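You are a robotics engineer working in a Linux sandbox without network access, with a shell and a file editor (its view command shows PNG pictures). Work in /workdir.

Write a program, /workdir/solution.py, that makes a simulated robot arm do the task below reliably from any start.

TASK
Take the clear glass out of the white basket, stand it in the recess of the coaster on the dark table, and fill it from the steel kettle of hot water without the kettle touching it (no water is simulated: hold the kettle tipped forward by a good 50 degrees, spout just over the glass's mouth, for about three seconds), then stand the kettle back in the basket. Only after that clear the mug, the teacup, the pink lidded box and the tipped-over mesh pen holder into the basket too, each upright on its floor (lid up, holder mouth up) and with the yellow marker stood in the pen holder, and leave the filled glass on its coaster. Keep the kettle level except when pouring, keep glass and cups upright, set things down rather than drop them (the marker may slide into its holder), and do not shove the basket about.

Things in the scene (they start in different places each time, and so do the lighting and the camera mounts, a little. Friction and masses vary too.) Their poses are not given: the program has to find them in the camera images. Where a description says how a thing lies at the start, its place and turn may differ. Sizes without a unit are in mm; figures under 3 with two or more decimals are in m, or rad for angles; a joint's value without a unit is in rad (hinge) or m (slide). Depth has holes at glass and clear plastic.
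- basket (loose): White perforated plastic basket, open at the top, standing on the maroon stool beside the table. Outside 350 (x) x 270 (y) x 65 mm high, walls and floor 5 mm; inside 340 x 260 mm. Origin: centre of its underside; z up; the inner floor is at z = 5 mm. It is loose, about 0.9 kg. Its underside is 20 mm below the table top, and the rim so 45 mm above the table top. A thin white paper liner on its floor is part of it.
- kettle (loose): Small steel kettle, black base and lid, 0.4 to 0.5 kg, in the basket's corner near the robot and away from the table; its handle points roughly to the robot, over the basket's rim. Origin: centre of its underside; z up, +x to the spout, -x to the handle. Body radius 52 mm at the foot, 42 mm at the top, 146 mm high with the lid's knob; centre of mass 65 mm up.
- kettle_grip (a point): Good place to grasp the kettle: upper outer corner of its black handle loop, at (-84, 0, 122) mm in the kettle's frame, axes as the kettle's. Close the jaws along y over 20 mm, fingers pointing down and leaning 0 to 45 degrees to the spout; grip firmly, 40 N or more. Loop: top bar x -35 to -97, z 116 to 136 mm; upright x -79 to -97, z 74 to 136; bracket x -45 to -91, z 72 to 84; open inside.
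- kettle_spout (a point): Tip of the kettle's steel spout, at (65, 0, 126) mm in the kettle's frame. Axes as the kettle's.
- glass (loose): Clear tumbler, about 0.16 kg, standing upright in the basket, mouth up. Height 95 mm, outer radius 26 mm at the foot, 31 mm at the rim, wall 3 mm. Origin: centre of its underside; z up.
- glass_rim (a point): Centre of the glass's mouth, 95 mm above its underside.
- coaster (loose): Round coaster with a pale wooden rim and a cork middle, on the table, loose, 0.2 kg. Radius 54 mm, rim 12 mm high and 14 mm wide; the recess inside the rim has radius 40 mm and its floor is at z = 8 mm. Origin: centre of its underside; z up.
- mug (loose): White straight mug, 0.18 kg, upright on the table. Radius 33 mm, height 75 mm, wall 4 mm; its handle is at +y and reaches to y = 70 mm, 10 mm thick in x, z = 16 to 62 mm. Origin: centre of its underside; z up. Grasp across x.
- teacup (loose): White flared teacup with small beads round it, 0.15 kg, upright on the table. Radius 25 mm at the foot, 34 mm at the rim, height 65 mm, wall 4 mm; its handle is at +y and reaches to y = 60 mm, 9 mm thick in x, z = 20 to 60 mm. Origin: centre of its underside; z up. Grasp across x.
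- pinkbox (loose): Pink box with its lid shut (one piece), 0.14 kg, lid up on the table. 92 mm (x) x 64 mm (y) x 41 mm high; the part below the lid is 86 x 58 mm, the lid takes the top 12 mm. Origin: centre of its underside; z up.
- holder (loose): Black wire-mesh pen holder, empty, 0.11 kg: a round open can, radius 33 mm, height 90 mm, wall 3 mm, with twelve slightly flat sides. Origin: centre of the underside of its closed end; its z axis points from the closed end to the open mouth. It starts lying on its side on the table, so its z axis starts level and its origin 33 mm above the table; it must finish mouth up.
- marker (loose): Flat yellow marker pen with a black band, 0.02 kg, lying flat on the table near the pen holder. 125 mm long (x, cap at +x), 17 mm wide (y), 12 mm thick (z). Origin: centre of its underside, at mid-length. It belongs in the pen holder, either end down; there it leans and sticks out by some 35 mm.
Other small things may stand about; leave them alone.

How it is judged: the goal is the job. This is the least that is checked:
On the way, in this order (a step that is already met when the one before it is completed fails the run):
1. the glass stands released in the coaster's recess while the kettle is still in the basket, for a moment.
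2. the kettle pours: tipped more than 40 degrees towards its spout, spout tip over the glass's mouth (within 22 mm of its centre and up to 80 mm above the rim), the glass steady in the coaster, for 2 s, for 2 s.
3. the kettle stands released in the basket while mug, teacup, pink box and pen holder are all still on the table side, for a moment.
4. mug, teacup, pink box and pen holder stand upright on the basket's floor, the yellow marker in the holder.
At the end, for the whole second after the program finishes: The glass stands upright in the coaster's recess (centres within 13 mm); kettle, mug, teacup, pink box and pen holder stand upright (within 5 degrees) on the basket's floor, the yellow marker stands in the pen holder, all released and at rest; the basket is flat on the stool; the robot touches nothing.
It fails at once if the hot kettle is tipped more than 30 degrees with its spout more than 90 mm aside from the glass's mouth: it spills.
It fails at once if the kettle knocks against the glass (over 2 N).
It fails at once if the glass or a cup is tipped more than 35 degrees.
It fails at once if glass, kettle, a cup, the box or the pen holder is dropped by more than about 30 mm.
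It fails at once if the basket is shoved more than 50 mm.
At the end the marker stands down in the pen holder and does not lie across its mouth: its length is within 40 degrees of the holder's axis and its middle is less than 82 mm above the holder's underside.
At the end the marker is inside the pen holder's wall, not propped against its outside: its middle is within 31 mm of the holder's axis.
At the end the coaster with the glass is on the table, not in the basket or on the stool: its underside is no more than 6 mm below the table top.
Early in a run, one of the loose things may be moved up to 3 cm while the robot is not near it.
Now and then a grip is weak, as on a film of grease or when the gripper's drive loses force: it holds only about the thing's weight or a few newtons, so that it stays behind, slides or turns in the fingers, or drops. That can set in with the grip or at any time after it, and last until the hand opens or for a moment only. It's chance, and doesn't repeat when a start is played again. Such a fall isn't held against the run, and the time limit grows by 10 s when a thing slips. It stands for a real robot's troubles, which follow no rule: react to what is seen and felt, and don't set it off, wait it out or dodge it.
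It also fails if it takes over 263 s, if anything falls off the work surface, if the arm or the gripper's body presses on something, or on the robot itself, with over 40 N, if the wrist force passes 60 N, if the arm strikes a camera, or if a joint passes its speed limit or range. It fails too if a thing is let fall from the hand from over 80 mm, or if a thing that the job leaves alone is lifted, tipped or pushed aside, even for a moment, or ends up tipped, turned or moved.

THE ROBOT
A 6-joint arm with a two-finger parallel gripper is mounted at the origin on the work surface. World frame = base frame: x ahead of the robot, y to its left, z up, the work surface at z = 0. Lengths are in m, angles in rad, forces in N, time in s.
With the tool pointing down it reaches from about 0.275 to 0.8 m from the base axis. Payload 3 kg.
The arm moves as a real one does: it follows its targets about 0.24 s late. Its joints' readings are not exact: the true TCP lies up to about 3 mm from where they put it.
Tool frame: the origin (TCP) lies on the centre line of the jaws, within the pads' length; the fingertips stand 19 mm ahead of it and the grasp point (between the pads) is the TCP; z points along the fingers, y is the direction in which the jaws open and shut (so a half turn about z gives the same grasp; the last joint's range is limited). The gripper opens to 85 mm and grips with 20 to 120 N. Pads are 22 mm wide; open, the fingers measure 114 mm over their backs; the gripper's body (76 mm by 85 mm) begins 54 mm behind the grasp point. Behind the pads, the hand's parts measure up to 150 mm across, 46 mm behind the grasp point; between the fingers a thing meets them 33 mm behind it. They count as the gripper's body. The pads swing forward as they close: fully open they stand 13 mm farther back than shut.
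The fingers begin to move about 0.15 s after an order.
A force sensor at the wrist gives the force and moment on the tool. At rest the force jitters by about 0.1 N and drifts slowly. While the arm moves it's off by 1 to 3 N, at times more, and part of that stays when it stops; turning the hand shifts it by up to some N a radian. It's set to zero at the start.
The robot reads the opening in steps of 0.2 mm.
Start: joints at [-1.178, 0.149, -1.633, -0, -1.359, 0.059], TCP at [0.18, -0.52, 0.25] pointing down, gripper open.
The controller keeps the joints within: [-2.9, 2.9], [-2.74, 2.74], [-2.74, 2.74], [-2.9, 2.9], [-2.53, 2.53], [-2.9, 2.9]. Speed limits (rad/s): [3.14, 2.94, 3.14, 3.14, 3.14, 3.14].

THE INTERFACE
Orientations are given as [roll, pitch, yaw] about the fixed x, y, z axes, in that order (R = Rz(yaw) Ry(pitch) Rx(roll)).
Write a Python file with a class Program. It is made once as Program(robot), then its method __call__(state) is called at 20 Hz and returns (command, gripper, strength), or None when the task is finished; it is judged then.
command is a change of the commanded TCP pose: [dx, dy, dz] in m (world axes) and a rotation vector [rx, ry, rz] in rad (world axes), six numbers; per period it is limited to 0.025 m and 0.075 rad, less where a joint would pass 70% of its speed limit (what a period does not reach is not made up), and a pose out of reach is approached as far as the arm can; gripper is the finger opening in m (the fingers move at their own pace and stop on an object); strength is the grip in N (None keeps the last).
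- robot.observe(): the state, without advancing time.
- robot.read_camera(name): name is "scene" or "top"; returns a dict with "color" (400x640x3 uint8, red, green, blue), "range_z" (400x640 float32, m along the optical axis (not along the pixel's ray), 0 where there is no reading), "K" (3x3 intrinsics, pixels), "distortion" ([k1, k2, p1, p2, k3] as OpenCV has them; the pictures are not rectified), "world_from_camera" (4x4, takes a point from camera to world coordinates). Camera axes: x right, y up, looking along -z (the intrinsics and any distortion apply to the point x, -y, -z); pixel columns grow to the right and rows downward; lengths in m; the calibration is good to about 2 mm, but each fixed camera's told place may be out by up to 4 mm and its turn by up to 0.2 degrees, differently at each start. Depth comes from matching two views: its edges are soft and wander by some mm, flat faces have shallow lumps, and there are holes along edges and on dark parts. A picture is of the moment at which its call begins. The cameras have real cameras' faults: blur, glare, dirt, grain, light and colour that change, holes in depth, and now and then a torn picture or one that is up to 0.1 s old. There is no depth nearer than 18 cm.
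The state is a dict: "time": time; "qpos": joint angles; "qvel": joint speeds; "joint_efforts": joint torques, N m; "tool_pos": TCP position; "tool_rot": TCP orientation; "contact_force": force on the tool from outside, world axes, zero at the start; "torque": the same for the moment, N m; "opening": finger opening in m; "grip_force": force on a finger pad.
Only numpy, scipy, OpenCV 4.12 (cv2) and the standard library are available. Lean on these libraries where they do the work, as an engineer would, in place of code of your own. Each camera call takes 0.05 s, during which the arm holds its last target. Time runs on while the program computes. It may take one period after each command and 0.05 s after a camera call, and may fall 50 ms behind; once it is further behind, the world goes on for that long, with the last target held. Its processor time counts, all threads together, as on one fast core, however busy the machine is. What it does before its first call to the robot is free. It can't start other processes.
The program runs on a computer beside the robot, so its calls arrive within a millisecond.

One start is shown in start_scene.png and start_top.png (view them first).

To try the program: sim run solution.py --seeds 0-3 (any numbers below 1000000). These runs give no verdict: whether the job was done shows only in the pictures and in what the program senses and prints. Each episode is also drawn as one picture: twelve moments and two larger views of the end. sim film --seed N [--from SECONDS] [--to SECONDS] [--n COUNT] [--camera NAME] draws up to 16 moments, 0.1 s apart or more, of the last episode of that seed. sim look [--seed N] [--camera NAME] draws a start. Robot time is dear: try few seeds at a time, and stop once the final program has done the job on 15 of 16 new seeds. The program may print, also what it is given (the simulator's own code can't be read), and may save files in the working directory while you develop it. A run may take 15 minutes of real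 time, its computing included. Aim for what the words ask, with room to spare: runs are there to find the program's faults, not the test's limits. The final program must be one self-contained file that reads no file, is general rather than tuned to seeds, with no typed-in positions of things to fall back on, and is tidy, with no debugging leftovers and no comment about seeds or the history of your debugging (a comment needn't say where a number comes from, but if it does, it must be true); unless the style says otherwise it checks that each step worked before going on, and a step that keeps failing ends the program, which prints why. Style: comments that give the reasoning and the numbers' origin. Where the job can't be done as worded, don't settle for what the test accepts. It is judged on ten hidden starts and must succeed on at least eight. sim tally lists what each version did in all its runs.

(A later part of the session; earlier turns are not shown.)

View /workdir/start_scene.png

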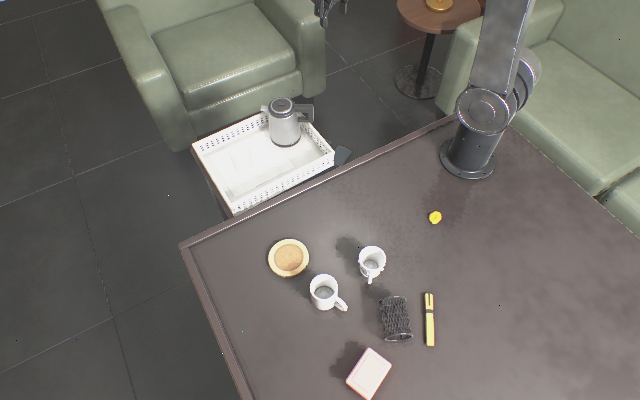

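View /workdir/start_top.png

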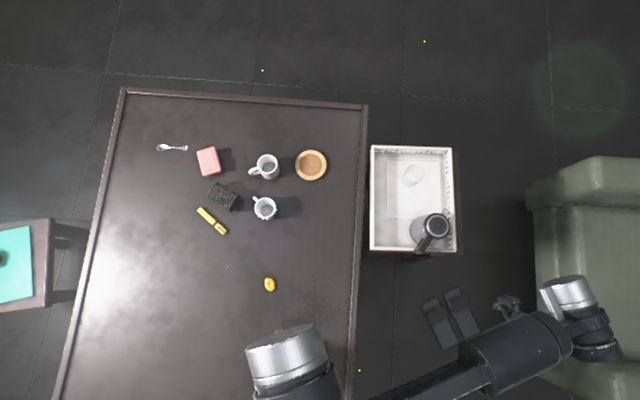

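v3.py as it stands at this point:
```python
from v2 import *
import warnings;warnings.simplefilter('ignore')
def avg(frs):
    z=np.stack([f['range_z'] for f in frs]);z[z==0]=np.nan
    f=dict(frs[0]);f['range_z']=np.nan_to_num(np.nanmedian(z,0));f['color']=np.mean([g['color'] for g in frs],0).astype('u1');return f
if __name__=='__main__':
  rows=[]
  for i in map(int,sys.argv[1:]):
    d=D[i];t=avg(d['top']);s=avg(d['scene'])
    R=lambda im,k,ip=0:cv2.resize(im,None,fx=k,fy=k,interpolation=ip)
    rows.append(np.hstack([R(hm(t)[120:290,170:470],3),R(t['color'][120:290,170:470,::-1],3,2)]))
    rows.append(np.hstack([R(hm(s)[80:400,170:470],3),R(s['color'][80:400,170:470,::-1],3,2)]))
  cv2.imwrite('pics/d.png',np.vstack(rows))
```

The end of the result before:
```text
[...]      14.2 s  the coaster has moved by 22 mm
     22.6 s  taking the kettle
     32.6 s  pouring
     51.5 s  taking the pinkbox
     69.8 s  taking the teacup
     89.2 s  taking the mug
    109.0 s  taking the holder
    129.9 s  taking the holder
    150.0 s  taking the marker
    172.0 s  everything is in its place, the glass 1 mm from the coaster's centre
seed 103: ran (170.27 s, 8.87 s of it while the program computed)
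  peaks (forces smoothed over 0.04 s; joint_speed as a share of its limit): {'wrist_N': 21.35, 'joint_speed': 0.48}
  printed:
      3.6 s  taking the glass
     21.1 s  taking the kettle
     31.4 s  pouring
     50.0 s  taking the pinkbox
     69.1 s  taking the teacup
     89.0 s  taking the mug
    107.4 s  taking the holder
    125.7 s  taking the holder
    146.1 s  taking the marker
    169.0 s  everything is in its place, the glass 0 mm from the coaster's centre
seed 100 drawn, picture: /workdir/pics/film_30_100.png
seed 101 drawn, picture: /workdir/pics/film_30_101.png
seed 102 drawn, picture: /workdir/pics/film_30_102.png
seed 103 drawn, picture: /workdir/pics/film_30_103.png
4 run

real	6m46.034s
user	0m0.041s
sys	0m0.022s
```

```bash
cd /workdir; cat > ends.py <<'E'
import sys,cv2,glob,numpy as np
T=[]
for s in sys.argv[1:]:
    f=sorted(glob.glob('pics/film_*_%s.png'%s),key=lambda f:int(f.split('_')[1]))[-1];im=cv2.imread(f)
    t=np.hstack([im[780:1000,230:490],im[740:960,700:960]]);t=cv2.resize(t,None,fx=1.8,fy=1.8,interpolation=2);cv2.putText(t,s,(5,25),0,.8,(0,255,255),2);T.append(t)
T+=[T[0]*0]*(len(T)%2)
cv2.imwrite('pics/d.png',np.vstack([np.hstack(T[i:i+2]) for i in range(0,len(T),2)]))
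E
python3 ends.py 100 101 102 103
```

View /workdir/pics/d.png

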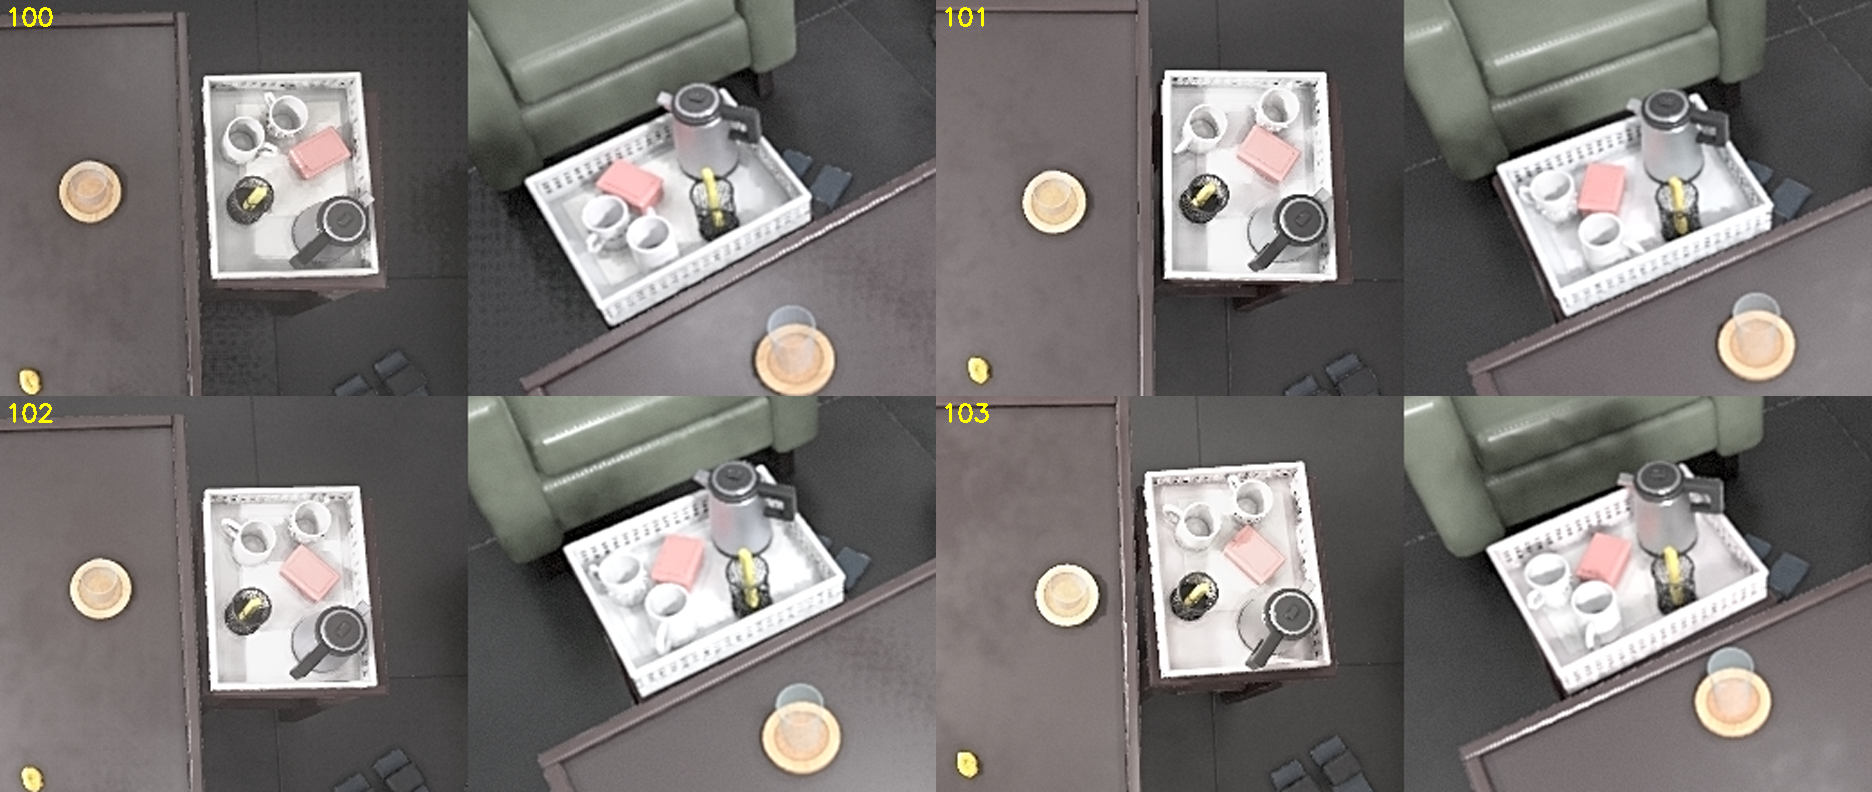

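```bash
cd /workdir; sim run solution.py --seeds 104-109 | grep -v drawn; python3 ends.py 104 105 106 107 108 109
```

View /workdir/pics/d.png

```text
seed 104: ran (170.06 s, 8.56 s of it while the program computed)
  peaks (forces smoothed over 0.04 s; joint_speed as a share of its limit): {'wrist_N': 20.88, 'joint_speed': 0.48}
  printed:
      3.6 s  taking the glass
     21.2 s  taking the kettle
     30.7 s  pouring
     49.5 s  taking the pinkbox
     67.9 s  taking the teacup
     87.1 s  taking the mug
    107.2 s  taking the holder
    126.5 s  taking the holder
    146.3 s  taking the marker
    168.8 s  everything is in its place, the glass 3 mm from the coaster's centre
seed 105: ran (174.56 s, 8.16 s of it while the program computed)
  peaks (forces smoothed over 0.04 s; joint_speed as a share of its limit): {'wrist_N': 22.26, 'joint_speed': 0.49}
  printed:
      2.9 s  taking the glass
     20.6 s  taking the kettle
     30.1 s  pouring
     48.9 s  taking the teacup
     68.0 s  taking the mug
     88.4 s  taking the pinkbox
    109.8 s  taking the holder
    130.9 s  taking the holder
    151.0 s  taking the marker
    173.3 s  everything is in its place, the glass 0 mm from the coaster's centre
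seed 106: ran (194.69 s, 9.49 s of it while the program computed)
  peaks (forces smoothed over 0.04 s; joint_speed as a share of its limit): {'wrist_N': 19.32, 'joint_speed': 0.48}
  printed:
      4.0 s  taking the glass
     11.7 s  the glass stirred in the hand
     11.9 s  the grip on the glass is failing
     15.5 s  the glass touched down 9 mm from where it should
     20.5 s  taking the glass
     38.8 s  taking the kettle
     49.3 s  pouring
     69.1 s  taking the pinkbox
     90.6 s  taking the teacup
    109.9 s  taking the mug
    129.9 s  taking the holder
    151.2 s  taking the holder
    170.7 s  taking the marker
    193.4 s  everything is in its place, the glass 2 mm from the coaster's centre
seed 107: ran (202.23 s, 9.93 s of it while the program computed)
  peaks (forces smoothed over 0.04 s; joint_speed as a share of its limit): {'wrist_N': 20.45, 'joint_speed': 0.48}
  printed:
      3.1 s  taking the glass
     20.7 s  taking the kettle
     30.8 s  pouring
     49.8 s  taking the pinkbox
     57.9 s  the pinkbox stirred in the hand
     58.0 s  the grip on the pinkbox is failing
     66.0 s  taking the pinkbox
     86.6 s  taking the teacup
     94.4 s  the teacup stirred in the hand
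     94.6 s  the grip on the teacup is failing
    100.4 s  taking the teacup
    118.8 s  taking the mug
    137.9 s  taking the holder
    158.5 s  taking the holder
    178.9 s  taking the marker
    200.9 s  everything is in its place, the glass 2 mm from the coaster's centre
seed 108: ran (176.51 s, 9.46 s of it while the program computed)
  peaks (forces smoothed over 0.04 s; joint_speed as a share of its limit): {'wrist_N': 19.54, 'joint_speed': 0.48}
  printed:
      4.2 s  taking the glass
     21.8 s  taking the kettle
     32.7 s  pouring
     51.8 s  taking the teacup
     71.9 s  taking the mug
     91.1 s  taking the pinkbox
    111.6 s  taking the holder
    132.7 s  taking the holder
    152.8 s  taking the marker
    175.2 s  everything is in its place, the glass 1 mm from the coaster's centre
seed 109: ran (174.67 s, 7.92 s of it while the program computed)
  peaks (forces smoothed over 0.04 s; joint_speed as a share of its limit): {'wrist_N': 18.38, 'joint_speed': 0.47}
  printed:
      3.1 s  taking the glass
     21.1 s  taking the kettle
     31.6 s  pouring
     50.5 s  taking the pinkbox
     71.0 s  taking the teacup
     90.4 s  taking the mug
    109.6 s  taking the holder
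    130.8 s  taking the holder
    150.5 s  taking the marker
    173.4 s  everything is in its place, the glass 1 mm from the coaster's centre
6 run
```

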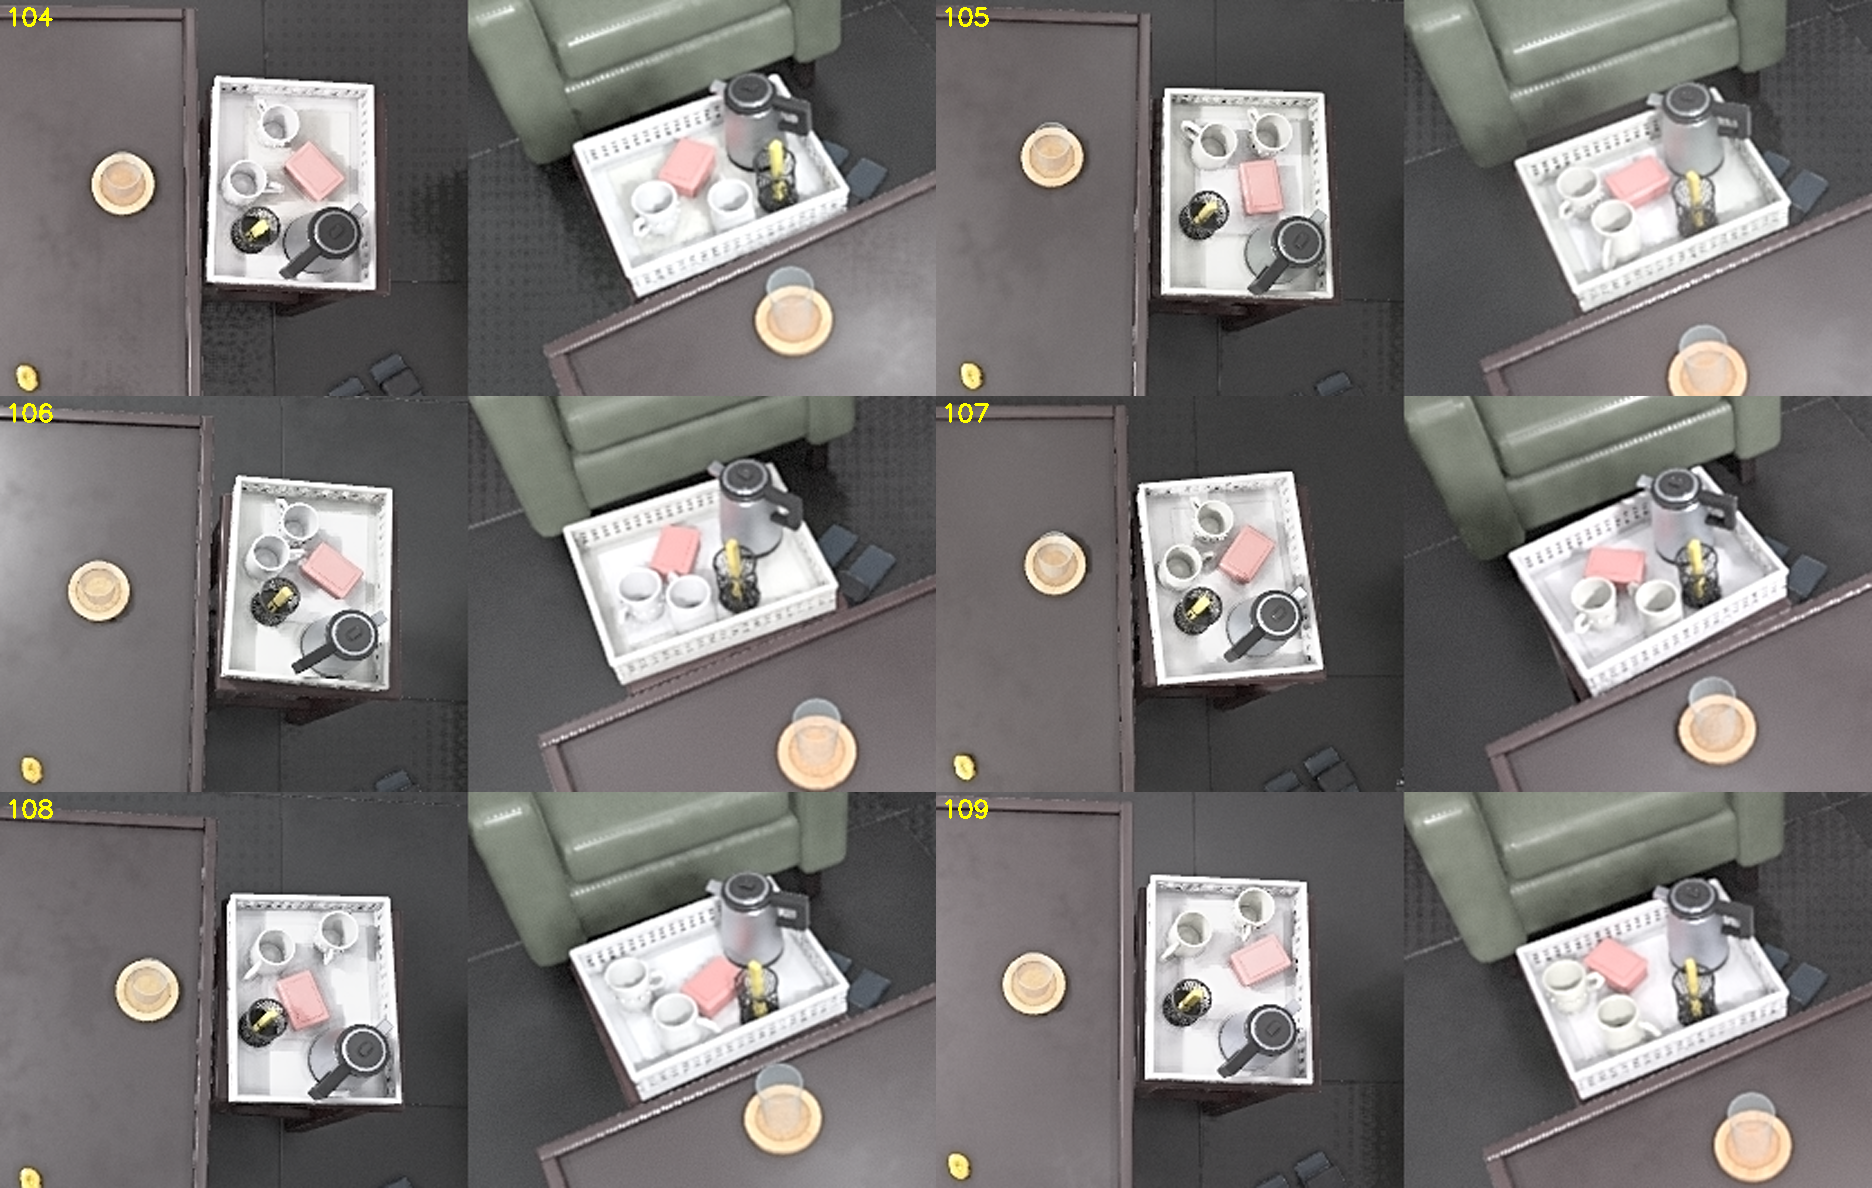

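```bash
cd /workdir; sim film --seed 106 --from 10.5 --to 17 --n 9; python3 - <<'E'
import numpy as np,glob
for f in glob.glob('logs/*_223883/log.npy'):
    L=np.load(f);L=L[(L[:,16]>90)];tip=np.degrees(.349-L[:,8]);print('max %.0f, s at full tilt %.1f, over 50: %.1f'%(tip.max(),np.ptp(L[tip>55.5,0]),np.ptp(L[tip>50,0])))
E
sim run solution.py --seeds 110-115 | grep -v drawn; python3 ends.py 110 111 112 113 114 115; ls pics/part*106*
```

View /workdir/pics/d.png

```text
picture: /workdir/pics/part_3_106.png
max 56, s at full tilt 3.3, over 50: 3.9
max 56, s at full tilt 3.2, over 50: 3.9
seed 110: ran (172.25 s, 8.45 s of it while the program computed)
  peaks (forces smoothed over 0.04 s; joint_speed as a share of its limit): {'wrist_N': 20.71, 'joint_speed': 0.49}
  printed:
      3.0 s  taking the glass
     20.4 s  taking the kettle
     30.4 s  pouring
     49.1 s  taking the pinkbox
     66.6 s  taking the teacup
     86.4 s  taking the mug
    106.7 s  taking the holder
    125.2 s  taking the holder
    145.0 s  taking the marker
    160.1 s  the marker has shifted in the hand by up to 21 mm
    170.9 s  everything is in its place, the glass 2 mm from the coaster's centre
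seed 111: ran (173.06 s, 8.01 s of it while the program computed)
  peaks (forces smoothed over 0.04 s; joint_speed as a share of its limit): {'wrist_N': 24.44, 'joint_speed': 0.48}
  printed:
      3.3 s  taking the glass
     20.4 s  taking the kettle
     30.9 s  pouring
     49.4 s  taking the pinkbox
     68.7 s  taking the teacup
     89.2 s  taking the mug
    108.3 s  taking the holder
    129.5 s  taking the holder
    149.9 s  taking the marker
    171.8 s  everything is in its place, the glass 2 mm from the coaster's centre
seed 112: ran (172.46 s, 7.51 s of it while the program computed)
  peaks (forces smoothed over 0.04 s; joint_speed as a share of its limit): {'wrist_N': 23.35, 'joint_speed': 0.49}
  printed:
      2.9 s  taking the glass
     21.0 s  taking the kettle
     31.1 s  pouring
     50.3 s  taking the pinkbox
     68.4 s  taking the teacup
     88.8 s  taking the mug
    110.3 s  taking the holder
    129.2 s  taking the holder
    148.7 s  taking the marker
    171.2 s  everything is in its place, the glass 1 mm from the coaster's centre
seed 113: ran (175.97 s, 8.22 s of it while the program computed)
  peaks (forces smoothed over 0.04 s; joint_speed as a share of its limit): {'wrist_N': 19.58, 'joint_speed': 0.47}
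  printed:
      3.1 s  taking the glass
     21.0 s  taking the kettle
     31.3 s  pouring
     50.2 s  taking the pinkbox
     70.7 s  taking the teacup
     91.9 s  taking the mug
    111.2 s  taking the holder
    132.0 s  taking the holder
    152.1 s  taking the marker
    174.7 s  everything is in its place, the glass 1 mm from the coaster's centre
seed 114: ran (204.95 s, 10.1 s of it while the program computed)
  peaks (forces smoothed over 0.04 s; joint_speed as a share of its limit): {'wrist_N': 21.54, 'joint_speed': 0.49}
  printed:
      3.4 s  taking the glass
     21.4 s  taking the kettle
     32.1 s  pouring
     51.1 s  taking the pinkbox
     59.4 s  the pinkbox stirred in the hand
     59.5 s  the grip on the pinkbox is failing
     67.9 s  taking the pinkbox
     87.9 s  taking the teacup
    108.2 s  taking the mug
    127.8 s  taking the holder
    148.3 s  taking the holder
    155.9 s  the holder stirred in the hand
    156.1 s  the grip on the holder is failing
    162.3 s  taking the holder
    181.8 s  taking the marker
    203.7 s  everything is in its place, the glass 1 mm from the coaster's centre
seed 115: ran (180.13 s, 10.43 s of it while the program computed)
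  peaks (forces smoothed over 0.04 s; joint_speed as a share of its limit): {'wrist_N': 20.65, 'joint_speed': 0.48}
  printed:
      4.4 s  taking the glass
     22.6 s  taking the kettle
     33.6 s  pouring
     53.2 s  taking the pinkbox
     70.4 s  the pinkbox touched down 8 mm from where it should
     75.2 s  taking the teacup
     95.4 s  taking the mug
    114.4 s  taking the holder
    136.4 s  taking the holder
    156.8 s  taking the marker
    178.8 s  everything is in its place, the glass 2 mm from the coaster's centre
6 run
pics/part_3_106.png
```

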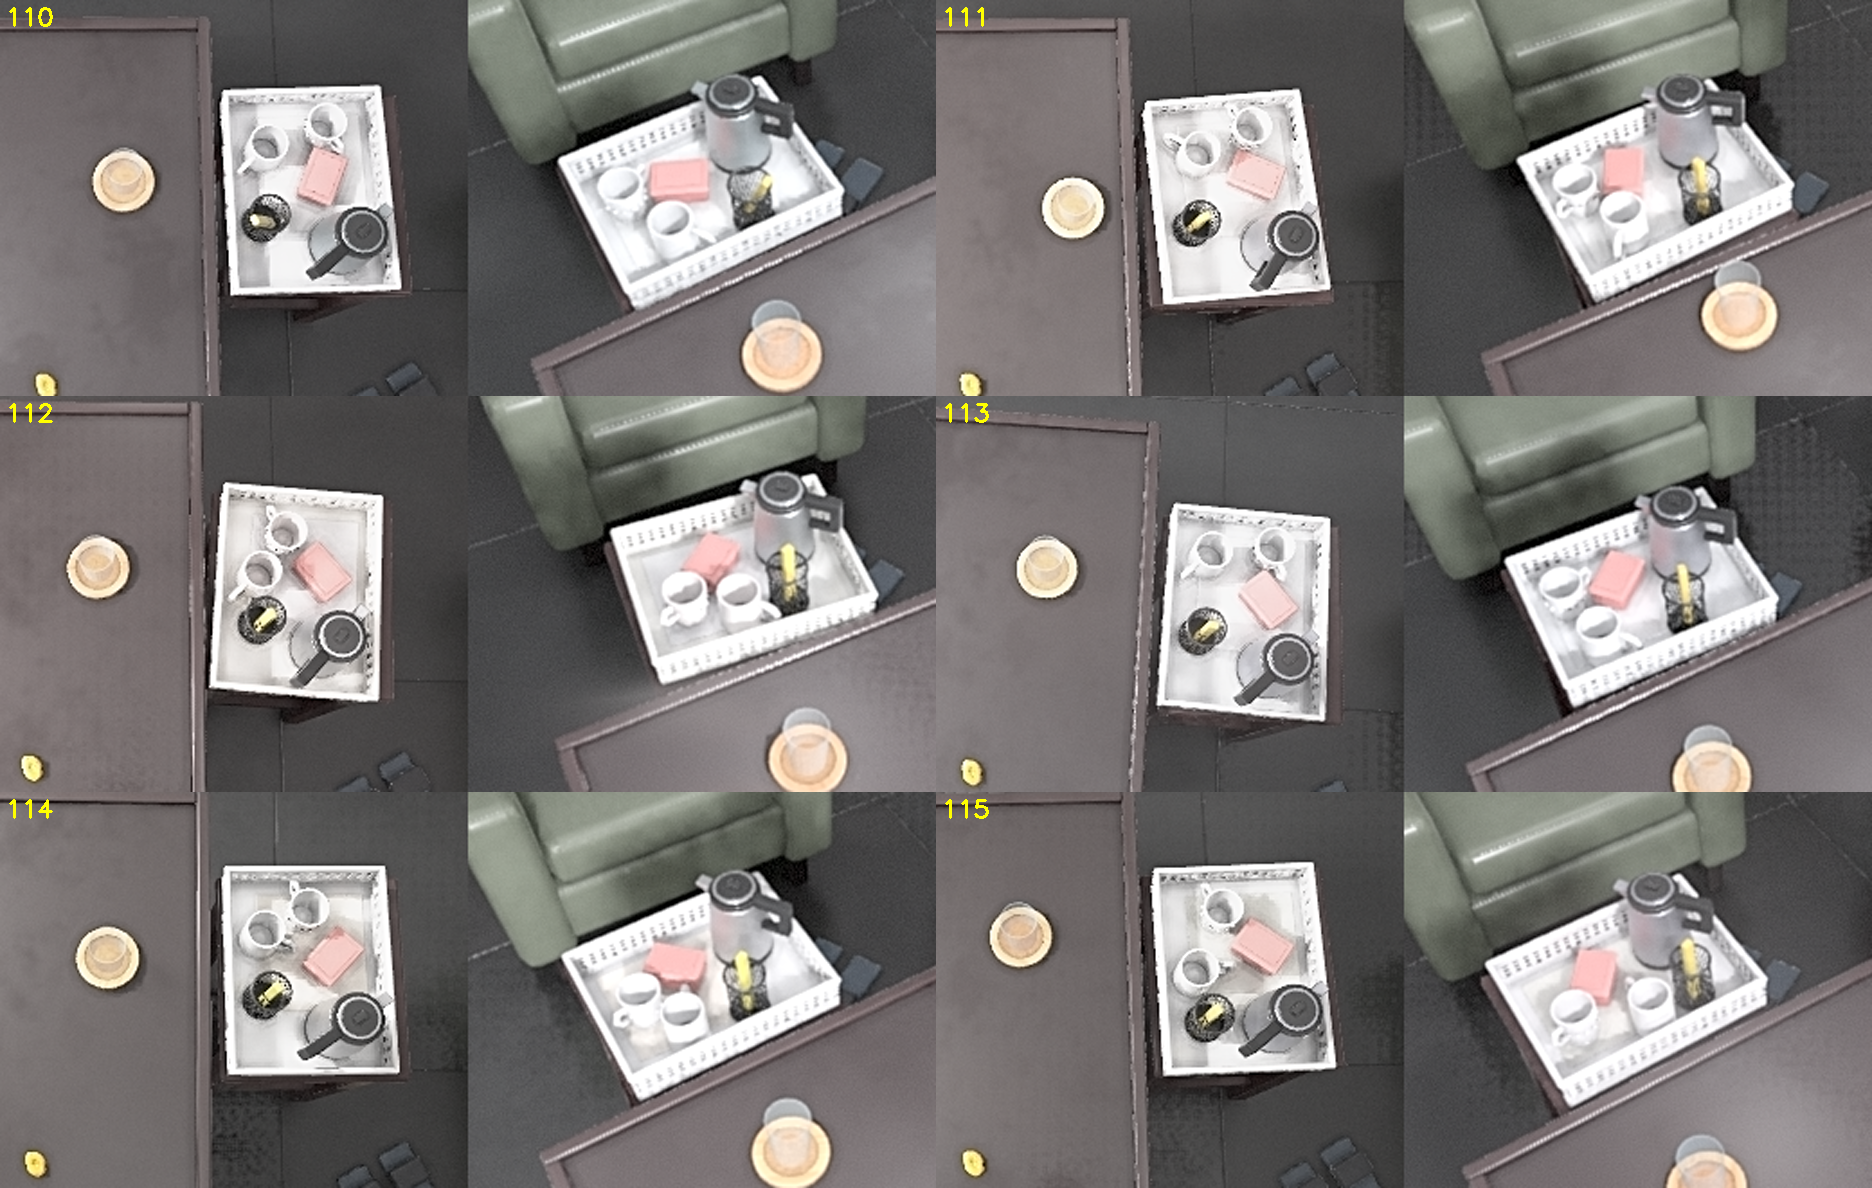

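View /workdir/pics/part_3_106.png

```bash
cd /workdir; sim tally solution.py | tail -22; grep -nE "DBG|seed|open\(|pickle" solution.py; awk 'length>120' solution.py | wc -l; wc -l solution.py; sed -n '/^# -* execution/,$p' solution.py | head -420
```

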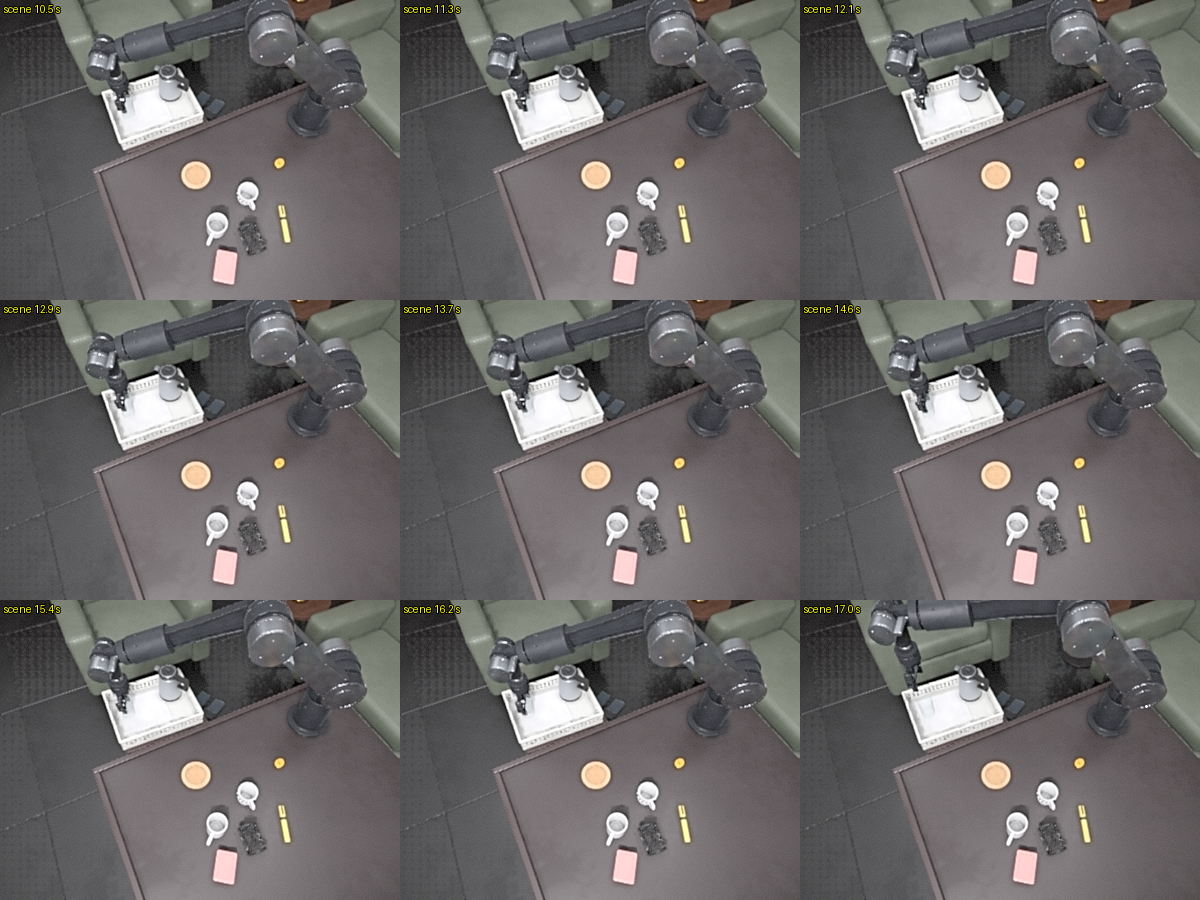

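```text
version 1, cap.py: 2 runs, on seeds 0-1; peak wrist force 0 N, highest fall 0 mm, largest shift of a thing to be left alone 0 mm
version 2, cap.py: 14 runs, on seeds 2-15; peak wrist force 0 N, highest fall 0 mm, largest shift of a thing to be left alone 0 mm
version 3, ex.py: 1 runs, on seeds 0; peak wrist force 61 N, highest fall 0 mm, largest shift of a thing to be left alone 0 mm
version 4, ex.py: 1 runs, on seeds 0; peak wrist force 32 N, highest fall 0 mm, largest shift of a thing to be left alone 0 mm
version 5, dev.py: 2 runs, on seeds 0-1; peak wrist force 33 N, highest fall 3 mm, largest shift of a thing to be left alone 0 mm
version 6, dev.py: 4 runs, on seeds 1-4; peak wrist force 24 N, highest fall 2 mm, largest shift of a thing to be left alone 0 mm
version 7, inj.py: 2 runs, on seeds 0-1; peak wrist force 21 N, highest fall 58 mm, largest shift of a thing to be left alone 0 mm
version 8, solution.py as it stands: 16 runs, on seeds 100-115; peak wrist force 24 N, highest fall 3 mm, largest shift of a thing to be left alone 0 mm
0
1514 solution.py
# ----------------------------------------------------------------- execution

PERIOD = 0.05
# The arm is stiff (some 25 N per mm) and answers late, so wherever it may touch it goes slowly:
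# on the table, a touch at 6 mm/s peaked at 32 N.
CREEP, WARY, STEADY, BRISK = 0.005, 0.014, 0.05, 0.12
CARRY_SPEED, EMPTY_SPEED = 0.2, 0.42
TOUCH_FORCE = 4.0       # above the 1 to 3 N by which the sensor is off in motion
LIGHT_TOUCH = 2.0       # at a creep it was off by under 1 N in logs; even a slippery grip passes this on
BUMP_FORCE = 18.0       # above that error and the kettle's weight together
# In logged carries the force stayed within about 3 N of its recent median, and the moment changed by
# up to 0.13 N m in a period, 0.4 with the kettle. A kettle that slipped for a moment gave over 2.
JOLT_FORCE, JOLT_MOMENT, KETTLE_JOLT_MOMENT = 3.6, 0.18, 0.5
MOST_SLIDE = 25 * MM    # about as far as a thing can slide and still be between the pads
ATTEMPTS = 5
# The stages of the job. Within one, low things come first, because the hand is wide further up.
STAGES = (["glass"], ["kettle"], ["pinkbox", "teacup", "mug", "holder"], ["marker"])
BASES = {"glass": "coaster", "marker": "holder"}    # everything else goes on the basket's floor

Plan = collections.namedtuple("Plan", "grasp goal pour_yaw")


class Setback(Exception):
    """A step went wrong in a way that a fresh look and another try may mend."""


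class Jolt(Setback):
    """The held thing may have moved in the hand, or have brushed something."""


class GiveUp(Exception):
    """The job cannot be finished."""


class Program:
    """Runs the job as a generator that yields once for every control period."""

    def __init__(self, robot):
        self.robot = robot
        self.world = World()
        self.cameras = {}
        self.history = collections.deque(maxlen=7)      # the latest states
        self.state = None
        self.pose = self.park = None    # the hand pose being commanded, and the one it started in
        self.sent = None                # the hand frame that the commands so far add up to
        self.opening, self.strength = FULL_OPENING, 30
        self.hold = None                # the thing in the hand
        self.touching = False           # whether contact is to be expected
        self.unsure = set()             # things that a setback has left who knows where
        self.dropped = set()            # things that were not set down by the hand
        self.kettle_place = None        # where in the basket the kettle was found: x, y, yaw
        self.poured = False
        self.steps = self.run()

    def __call__(self, state):
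        self.state = state
        self.history.append(state)
        if self.pose is None:
            self.park = self.pose = np.r_[state["tool_pos"], state["tool_rot"][2], 0]
            self.sent = self.measured_hand()
        try:
            next(self.steps)
        except StopIteration:
            return None
        except (GiveUp, Setback) as reason:
            self.say(f"giving up: {reason}")
            return None
        target = hand_frame(self.pose)
        command = np.r_[target[:3, 3] - self.sent[:3, 3],
                        Rotation.from_matrix(target[:3, :3] @ self.sent[:3, :3].T).as_rotvec()]
        self.sent = target
        return command, self.opening, self.strength

    def say(self, text):
        print(f"{self.state['time']:5.1f} s  {text}")

    def measured_hand(self):
        hand = frame(self.state["tool_pos"])
        hand[:3, :3] = Rotation.from_euler("xyz", self.state["tool_rot"]).as_matrix() * [1, -1, -1]
        return hand

    # --- feeling

    def still_holds(self):
        return self.hold is not None and self.state["opening"] > self.hold.opening - 0.007

    def grip_is_sound(self):
        """A failing drive shows in the pad force, and a flared thing that slides down wedges the jaws apart.

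        Jaws that close by a few mm mean nothing: that is a thing seating itself.
        """
        return self.state["grip_force"] > 0.4 * self.strength and self.state["opening"] < self.hold.opening + 1.2 * MM

    def jolted(self):
        *earlier, now = self.history
        force = now["contact_force"] - np.median([s["contact_force"] for s in earlier], 0)
        moment = now["torque"] - earlier[-1]["torque"]
        return (np.linalg.norm(force) > JOLT_FORCE
                or np.linalg.norm(moment) > (KETTLE_JOLT_MOMENT if self.hold.name == "kettle" else JOLT_MOMENT))

    def tick(self):
        """One period, watching for knocks and for the grip."""
        yield
        force = self.state["contact_force"]
        if np.linalg.norm(force) > BUMP_FORCE + 25 * self.touching:
            # Give way in the direction of the push.
            self.pose = np.r_[self.state["tool_pos"] + 0.01 * force / np.linalg.norm(force), self.pose[3:]]
            yield from self.pause(0.5)
            raise Setback("the hand met something")
        if self.hold is None:
            return
        if not self.still_holds():
            raise Setback(f"the {self.hold.name} slipped out of the hand")
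        if not self.touching and (self.jolted() or not self.grip_is_sound()):
            raise Jolt(f"the {self.hold.name} stirred in the hand")

    # --- moving

    def pause(self, seconds):
        """Let time pass unwatched."""
        for _ in range(round(seconds / PERIOD)):
            yield

    def wait(self, seconds):
        for _ in range(round(seconds / PERIOD)):
            yield from self.tick()

    def settle(self):
        """Wait until the arm has caught up, and make up anything that the controller cut short."""
        for _ in range(2):
            yield from self.wait(0.25)
            for _ in range(20):
                if abs(self.state["qvel"]).max() < 0.02:
                    break
                yield from self.tick()
            hand = self.measured_hand()
            if abs(hand - self.sent)[:3, 3].max() < 4 * MM and abs(hand - self.sent)[:3, :3].max() < 0.015:
                return
            self.sent = hand

    def follow(self, path, speed, turn_rate=0.9):
        """Move through closely spaced poses, within the speed limits, easing in and out."""
        path = np.vstack([between(self.pose, path[0]), path])
        joints = joint_path(path, self.state["qpos"], slack=0.1)
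        if joints is None:
            raise Setback("the way is out of the arm's range")
        steps = np.diff(path, axis=0)
        times = np.r_[0, np.cumsum(np.max([np.linalg.norm(steps[:, :3], axis=1) / speed,
                                           np.linalg.norm(steps[:, 3:], axis=1) / turn_rate,
                                           abs(np.diff(joints, axis=0)).max(1) / JOINT_SPEED], 0) + 1e-6)]
        if times[-1] > 0.01:
            ease = int(np.clip(times[-1] / PERIOD, 4, 9))
            clock = np.arange(-ease, times[-1] / PERIOD + ease + 1) * PERIOD
            poses = np.stack([np.interp(clock, times, column) for column in path.T], 1)
            for self.pose in ndimage.uniform_filter1d(poses, ease, axis=0)[ease // 2 + 1:-(ease // 2)]:
                yield from self.tick()
        self.pose = path[-1]

    def travel(self, goal, obstacles, extra=0.0):
        """Rise clear of everything and go to just over goal; extra is further height, kept if in reach."""
        hold = self.hold
        load, margin = (hold.load(), CARRY_MARGIN + hold.doubt) if hold else (hand_points(self.opening), EMPTY_MARGIN)
        for more in sorted({extra, 0.0}, reverse=True):
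            found = obstacles.route(self.pose, goal, load, margin + more, self.state["qpos"], slack=0.1)
            if found is not None:
                break
        else:
            raise Setback("there is no way there")
        yield from self.follow(found[0][:1], BRISK if hold else 2 * BRISK)
        yield from self.follow(found[0], *((CARRY_SPEED, 0.9) if hold else (EMPTY_SPEED, 1.3)))
        yield from self.settle()

    def move_to_height(self, height, speed):
        yield from self.follow([raised(self.pose, height - self.pose[2])], speed)

    def sink(self, *stages):
        """Go straight down through (height, speed) stages; True, and stopped, as soon as something is touched."""
        self.touching = True
        targets = []
        for height, speed in stages:
            start = targets[-1][0] if targets else self.pose[2]
            targets += [(z, speed) for z in (*np.arange(start, height, -speed * PERIOD)[1:], min(start, height))]
        free = self.state["contact_force"][2]
        recent = collections.deque([free], 10)
        for height, speed in targets + targets[-1:] * 4:        # the arm trails its target by some periods
            self.pose = raised(self.pose, height - self.pose[2])
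            yield from self.tick()
            force = self.state["contact_force"][2]
            if force - np.median(recent) > TOUCH_FORCE or (speed == CREEP and force - free > LIGHT_TOUCH):
                # Overshoot upwards for a moment: that stops the trailing arm sooner.
                touch = self.state["tool_pos"][2]
                for back, seconds in ((0.004 + 0.4 * speed, 0.1), (0.0, 0.25)):
                    self.pose = raised(self.pose, touch + back - self.pose[2])
                    yield from self.pause(seconds)
                return True
            recent.append(force)
        return False

    def open_hand(self, opening):
        self.hold, self.opening = None, opening
        for _ in range(30):
            yield
            if self.state["opening"] > opening - 2 * MM:
                break
        self.touching = False

    # --- seeing

    def shots(self, camera, count):
        return [self.robot.read_camera(camera) for _ in range(count)]

    def look(self):
        """From the parking pose, which hides nothing from either camera, bring the world up to date."""
        if not self.cameras:
            shots = {c: self.shots(c, 6) for c in CAMERAS}
            self.cameras = {c: Camera(shots[c]) for c in CAMERAS}
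            views = [View(self.cameras[c], shots[c]) for c in CAMERAS]
            self.world.update(views)
            self.world.align(views)
        else:
            # A fallen thing may be anywhere, so then the hand goes higher.
            yield from self.travel(self.park, Obstacles(self.world), 0.1 if self.unsure & self.dropped else 0.0)
        for _ in range(3):
            yield
            self.world.update([View(self.cameras[c], self.shots(c, 5)) for c in CAMERAS], self.unsure)
            self.unsure = set()
            missing = SHAPES.keys() - self.world.poses.keys()
            if not missing:
                yield
                return
        raise GiveUp("cannot find the " + " or the ".join(sorted(missing)))

    def glance(self):
        """A view past the hand. That is the scene camera's; only a tipped kettle shows better from the top."""
        hold = self.hold
        tipped = hold is not None and hold.name == "kettle" and abs(self.pose[4] - hold.upright_tilt()) > 0.2
        return [View(self.cameras[c], self.shots(c, 4)) for c in (CAMERAS if tipped else ["scene"])]

    def has_moved(self, name, views):
        """Whether a thing is seen to have left its place; if so, its new one is noted."""
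        pose = self.world.poses[name]
        match = Match(name, pose, views, self.world.poses, border=20)
        if match.visible(pose) < 0.3:
            return False
        fit = match.locate(pose)
        shift = np.linalg.norm(apply(fit, SHAPES[name].middle) - apply(pose, SHAPES[name].middle))
        # One camera alone scatters by up to 4 mm.
        if shift < 6 * MM or match.judge(fit)[1] < max(World.GOOD, match.judge(pose)[1] + 0.1):
            return False
        self.say(f"the {name} has moved by {shift / MM:.0f} mm")
        self.world.poses[name] = fit
        return True

    def has_shifted_in_hand(self, views):
        """Whether the held thing has slid or turned between the pads; if so, its new pose is noted.

        Only kettle and marker stick out far enough for this; the hand hides the other things.
        """
        hold, hand = self.hold, self.measured_hand()
        pose = self.world.poses[hold.name] = hand @ hold.pose
        if hold.name not in ("kettle", "marker"):
            return False
        match = Match(hold.name, pose, views, self.world.poses, 35, (hand, hand_points(GRIPS[hold.name].width, 2)))
        if match.visible(pose) < 0.5:
            return False
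        turned = (hand @ frame((0, 0, 0), 0, turn * DEG) @ hold.pose for turn in range(-100, 101, 10))
        fit = min(turned, key=match.cost)
        # The least quality to believe, and the least gain in it. Of the marker the hand hides a part.
        if hold.name == "kettle":
            fit, good, better = match.refine(fit, hand[:3, [0, 2]].T, hand[:3, [1]].T, rounds=8), 0.85, 0.015
        else:       # one view of a thin stick tells only how it has turned
            fit, good, better = match.refine(fit, np.zeros((0, 3)), hand[:3, [1]].T, hand[:3, 3]), 0.3, 0.2
        before, after = match.judge(pose)[1], match.judge(fit)[1]
        points = SHAPES[hold.name].coarse
        shift = np.linalg.norm(apply(fit, points) - apply(pose, points), axis=1).max()
        if after < good:
            return False
        hold.doubt = 0.0
        if shift < 11 * MM or after < before + better:      # in logs, unmoved things were seen up to 11 mm off
            return False
        self.say(f"the {hold.name} has shifted in the hand by up to {shift / MM:.0f} mm")
        hold.pose = np.linalg.solve(hand, fit)
        self.world.poses[hold.name] = fit
        return True

    # --- deciding

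    def is_done(self, name):
        poses = self.world.poses
        pose = poses[name]
        if name == "marker":
            return abs(pose[2, 0]) > np.cos(40 * DEG)
        if lean(pose) > 10 * DEG:
            return False
        if name == "glass":     # with 9 mm its foot is well inside the recess, which leaves 14
            return np.linalg.norm((pose - poses["coaster"])[:2, 3]) < 9 * MM
        if name in self.dropped:        # it may have come to lean on something
            if Obstacles(self.world, [name]).clearance(apply(pose, SHAPES[name].coarse))[0] < LEAST_GAP:
                return False
        return self.poured and self.world.in_basket(pose[:2, 3])

    def base_of(self, hold):
        """What the held thing goes on. One that was lying is first stood up on the table, where
        there is room for the leaning hand and a slip does no harm."""
        if hold.was_lying and not (hold.name == "marker" and hold.can_stand()):
            return "table"
        return BASES.get(hold.name, "basket")

    def first_reachable(self, options, hold, start, q):
        """The best of (score, hand pose) options to which the arm can carry the thing, or None."""
        obstacles, load = Obstacles(self.world, [hold.name]), hold.load()
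        for _, goal in sorted(options, key=lambda o: -o[0]):
            if joint_path(between(start, goal), q) is not None and obstacles.route(start, goal, load, CARRY_MARGIN, q):
                return goal
        return None

    def plan_goal(self, hold, start, q):
        """The hand pose at which to let go of the thing, or None if there is none."""
        world, base = self.world, self.base_of(hold)
        obstacles = Obstacles(world, [hold.name, base if base != "basket" else None])
        tilt = hold.resting_tilt(hold.upright_tilt())
        if base == "table":
            wanted = start[:2] * min(1, 0.56 / np.linalg.norm(start[:2]))   # where the leaning hand reaches best
            yaw, turn_cost = start[3], 1e-3
            if not hold.can_stand():    # lay it with its top end away from the robot, as suits the next grasp
                top = hand_frame([0, 0, 0, yaw, tilt])[:3, :3] @ hold.pose[:3, :3] @ hold.up
                yaw, turn_cost = yaw + wrap(heading(wanted) - heading(top)), 0.01
            options = table_options(world, hold, obstacles, wanted, yaw, tilt, turn_cost)
        elif hold.name == "kettle":     # as it was found, the handle over the rim and out of the way
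            yaw = self.kettle_place[2] + heading(world.poses["basket"][:, 0]) + (spout_sense(hold) < 0) * np.pi
            yaw = start[3] + wrap(yaw - start[3])
            options = basket_options(world, hold, obstacles, self.kettle_place[:2], yaw, turn_cost=0.01)
        elif base == "basket":
            options = basket_options(world, hold, obstacles, np.array(LAYOUT[hold.name]), start[3])
        else:
            # The marker is let go a little over the holder's floor, so that the fingers clear the rim.
            spot = world.poses[base][:3, 3] + [0, 0, RECESS_Z if base == "coaster" else 0.01]
            options = place_options(hold, obstacles, spot[None], 0.0, start[3], tilt)
        return self.first_reachable(options, hold, start, q)

    def plan_transfer(self, name, least_gap):
        """The Plan for a thing, or None if the fingers have less than least_gap or no way exists."""
        pose, hand = self.world.poses[name], hand_points(GRIPS[name].opening)
        around, everything = Obstacles(self.world, [name]), Obstacles(self.world)
        rated = [(around.clearance(apply(hand_frame(grasp), hand))[0], penalty, grasp)
                 for penalty, grasp in grasp_options(name, pose)]
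        rated = [r for r in rated if r[0] >= least_gap and (r[1] < LAST_RESORT or least_gap <= LEAST_GAP)]
        for gap, _, grasp in sorted(rated, key=lambda r: r[1] - min(r[0], AMPLE_GAP))[:10]:
            way = everything.route(self.pose, grasp, hand, EMPTY_MARGIN, self.state["qpos"])
            hold = Hold(name, grasp, pose)
            goal = self.plan_goal(hold, grasp, way[1]) if way else None
            if goal is None:
                continue
            if name != "kettle" or self.poured:
                return Plan(grasp, goal, None)
            pour_yaw = self.plan_pour(hold, grasp, way[1])
            if pour_yaw is not None:
                return Plan(grasp, goal, pour_yaw)
        return None

    def plan_pour(self, hold, start, q):
        """The hand's yaw for pouring, or None: there must be room, and the way there be short and low."""
        obstacles, load = Obstacles(self.world, ["kettle"]), hold.load()
        options = []
        for yaw in start[3] + np.arange(-8, 9) * 20 * DEG:
            path, too_high = pour_path(self.world, hold, obstacles, yaw)
            joints = joint_path(np.vstack([between(start, path[0]), path]), q) if too_high < 0.01 else None
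            way = joints is not None and obstacles.route(start, path[0], load, CARRY_MARGIN, q)
            if way:
                options.append((route_cost(way[0]) + path[0, 2] + 0.02 * abs(yaw - start[3]), yaw))
        return min(options)[1] if options else None

    # --- handling

    def pick(self, name, grasp):
        """Grip a thing, and lift it just far enough to tell that it comes along."""
        grip, pose = GRIPS[name], self.world.poses[name]
        self.opening, self.strength = grip.opening, grip.force
        yield from self.travel(grasp, Obstacles(self.world))
        if self.has_moved(name, self.glance()):
            raise Setback(f"the {name} is not where it was")
        moment, z = self.state["torque"], grasp[2]
        if name == "marker":
            # Too thin to trust the arm's height to 3 mm: feel for the ground, then stand off by what
            # the pads swing forward as they close. The joints stick, so go well up and come back.
            if not (yield from self.sink((z + 0.016, STEADY), (z + 0.002, WARY), (z - 0.008, CREEP))):
                raise Setback("no ground was felt beside the marker")
            if self.pose[2] > z + 0.005:
                raise Setback("a finger landed on the marker")
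            grasp = raised(self.pose, 0.0025)
            yield from self.move_to_height(grasp[2] + 0.008, BRISK)
            yield from self.wait(0.2)
            yield from self.move_to_height(grasp[2], WARY)
        else:
            # Warily past the height at which a badly placed fingertip would land on the thing.
            top = pose[2, 3] + 0.136 if name == "kettle" else apply(pose, SHAPES[name].coarse)[:, 2].max()
            landing = pose[2, 3] + 0.026 if abs(lean(pose) - np.pi / 2) < 0.5 else top + tip_reach(grip.opening)
            if (yield from self.sink((landing + 0.009, STEADY), (max(landing - 0.008, z), WARY), (z, STEADY))):
                raise Setback(f"a finger landed on the {name}")
        yield from self.wait(0.15)

        self.opening = 0.0
        self.world.handled.add(name)
        yield from self.wait(0.5)
        for _ in range(20):
            if np.ptp([s["opening"] for s in self.history][-4:]) < 0.5 * MM:
                break
            yield from self.tick()
        if abs(self.state["opening"] - grip.width) > 0.007:
            raise Setback(f"the jaws closed to {self.state['opening'] / MM:.0f} mm on the {name}")
        if self.state["grip_force"] < 0.4 * grip.force:
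            raise Setback(f"the grip on the {name} is weak")
        self.hold = Hold(name, grasp, pose)
        self.hold.opening = self.state["opening"]

        # The jaws press the thing down as they close; the watch for jolts starts once that is over.
        yield from self.move_to_height(grasp[2] + 0.016, BRISK)
        yield from self.wait(0.55)
        if name == "kettle":
            # A weak grip would lift the handle and leave the foot standing, so tipping the kettle.
```

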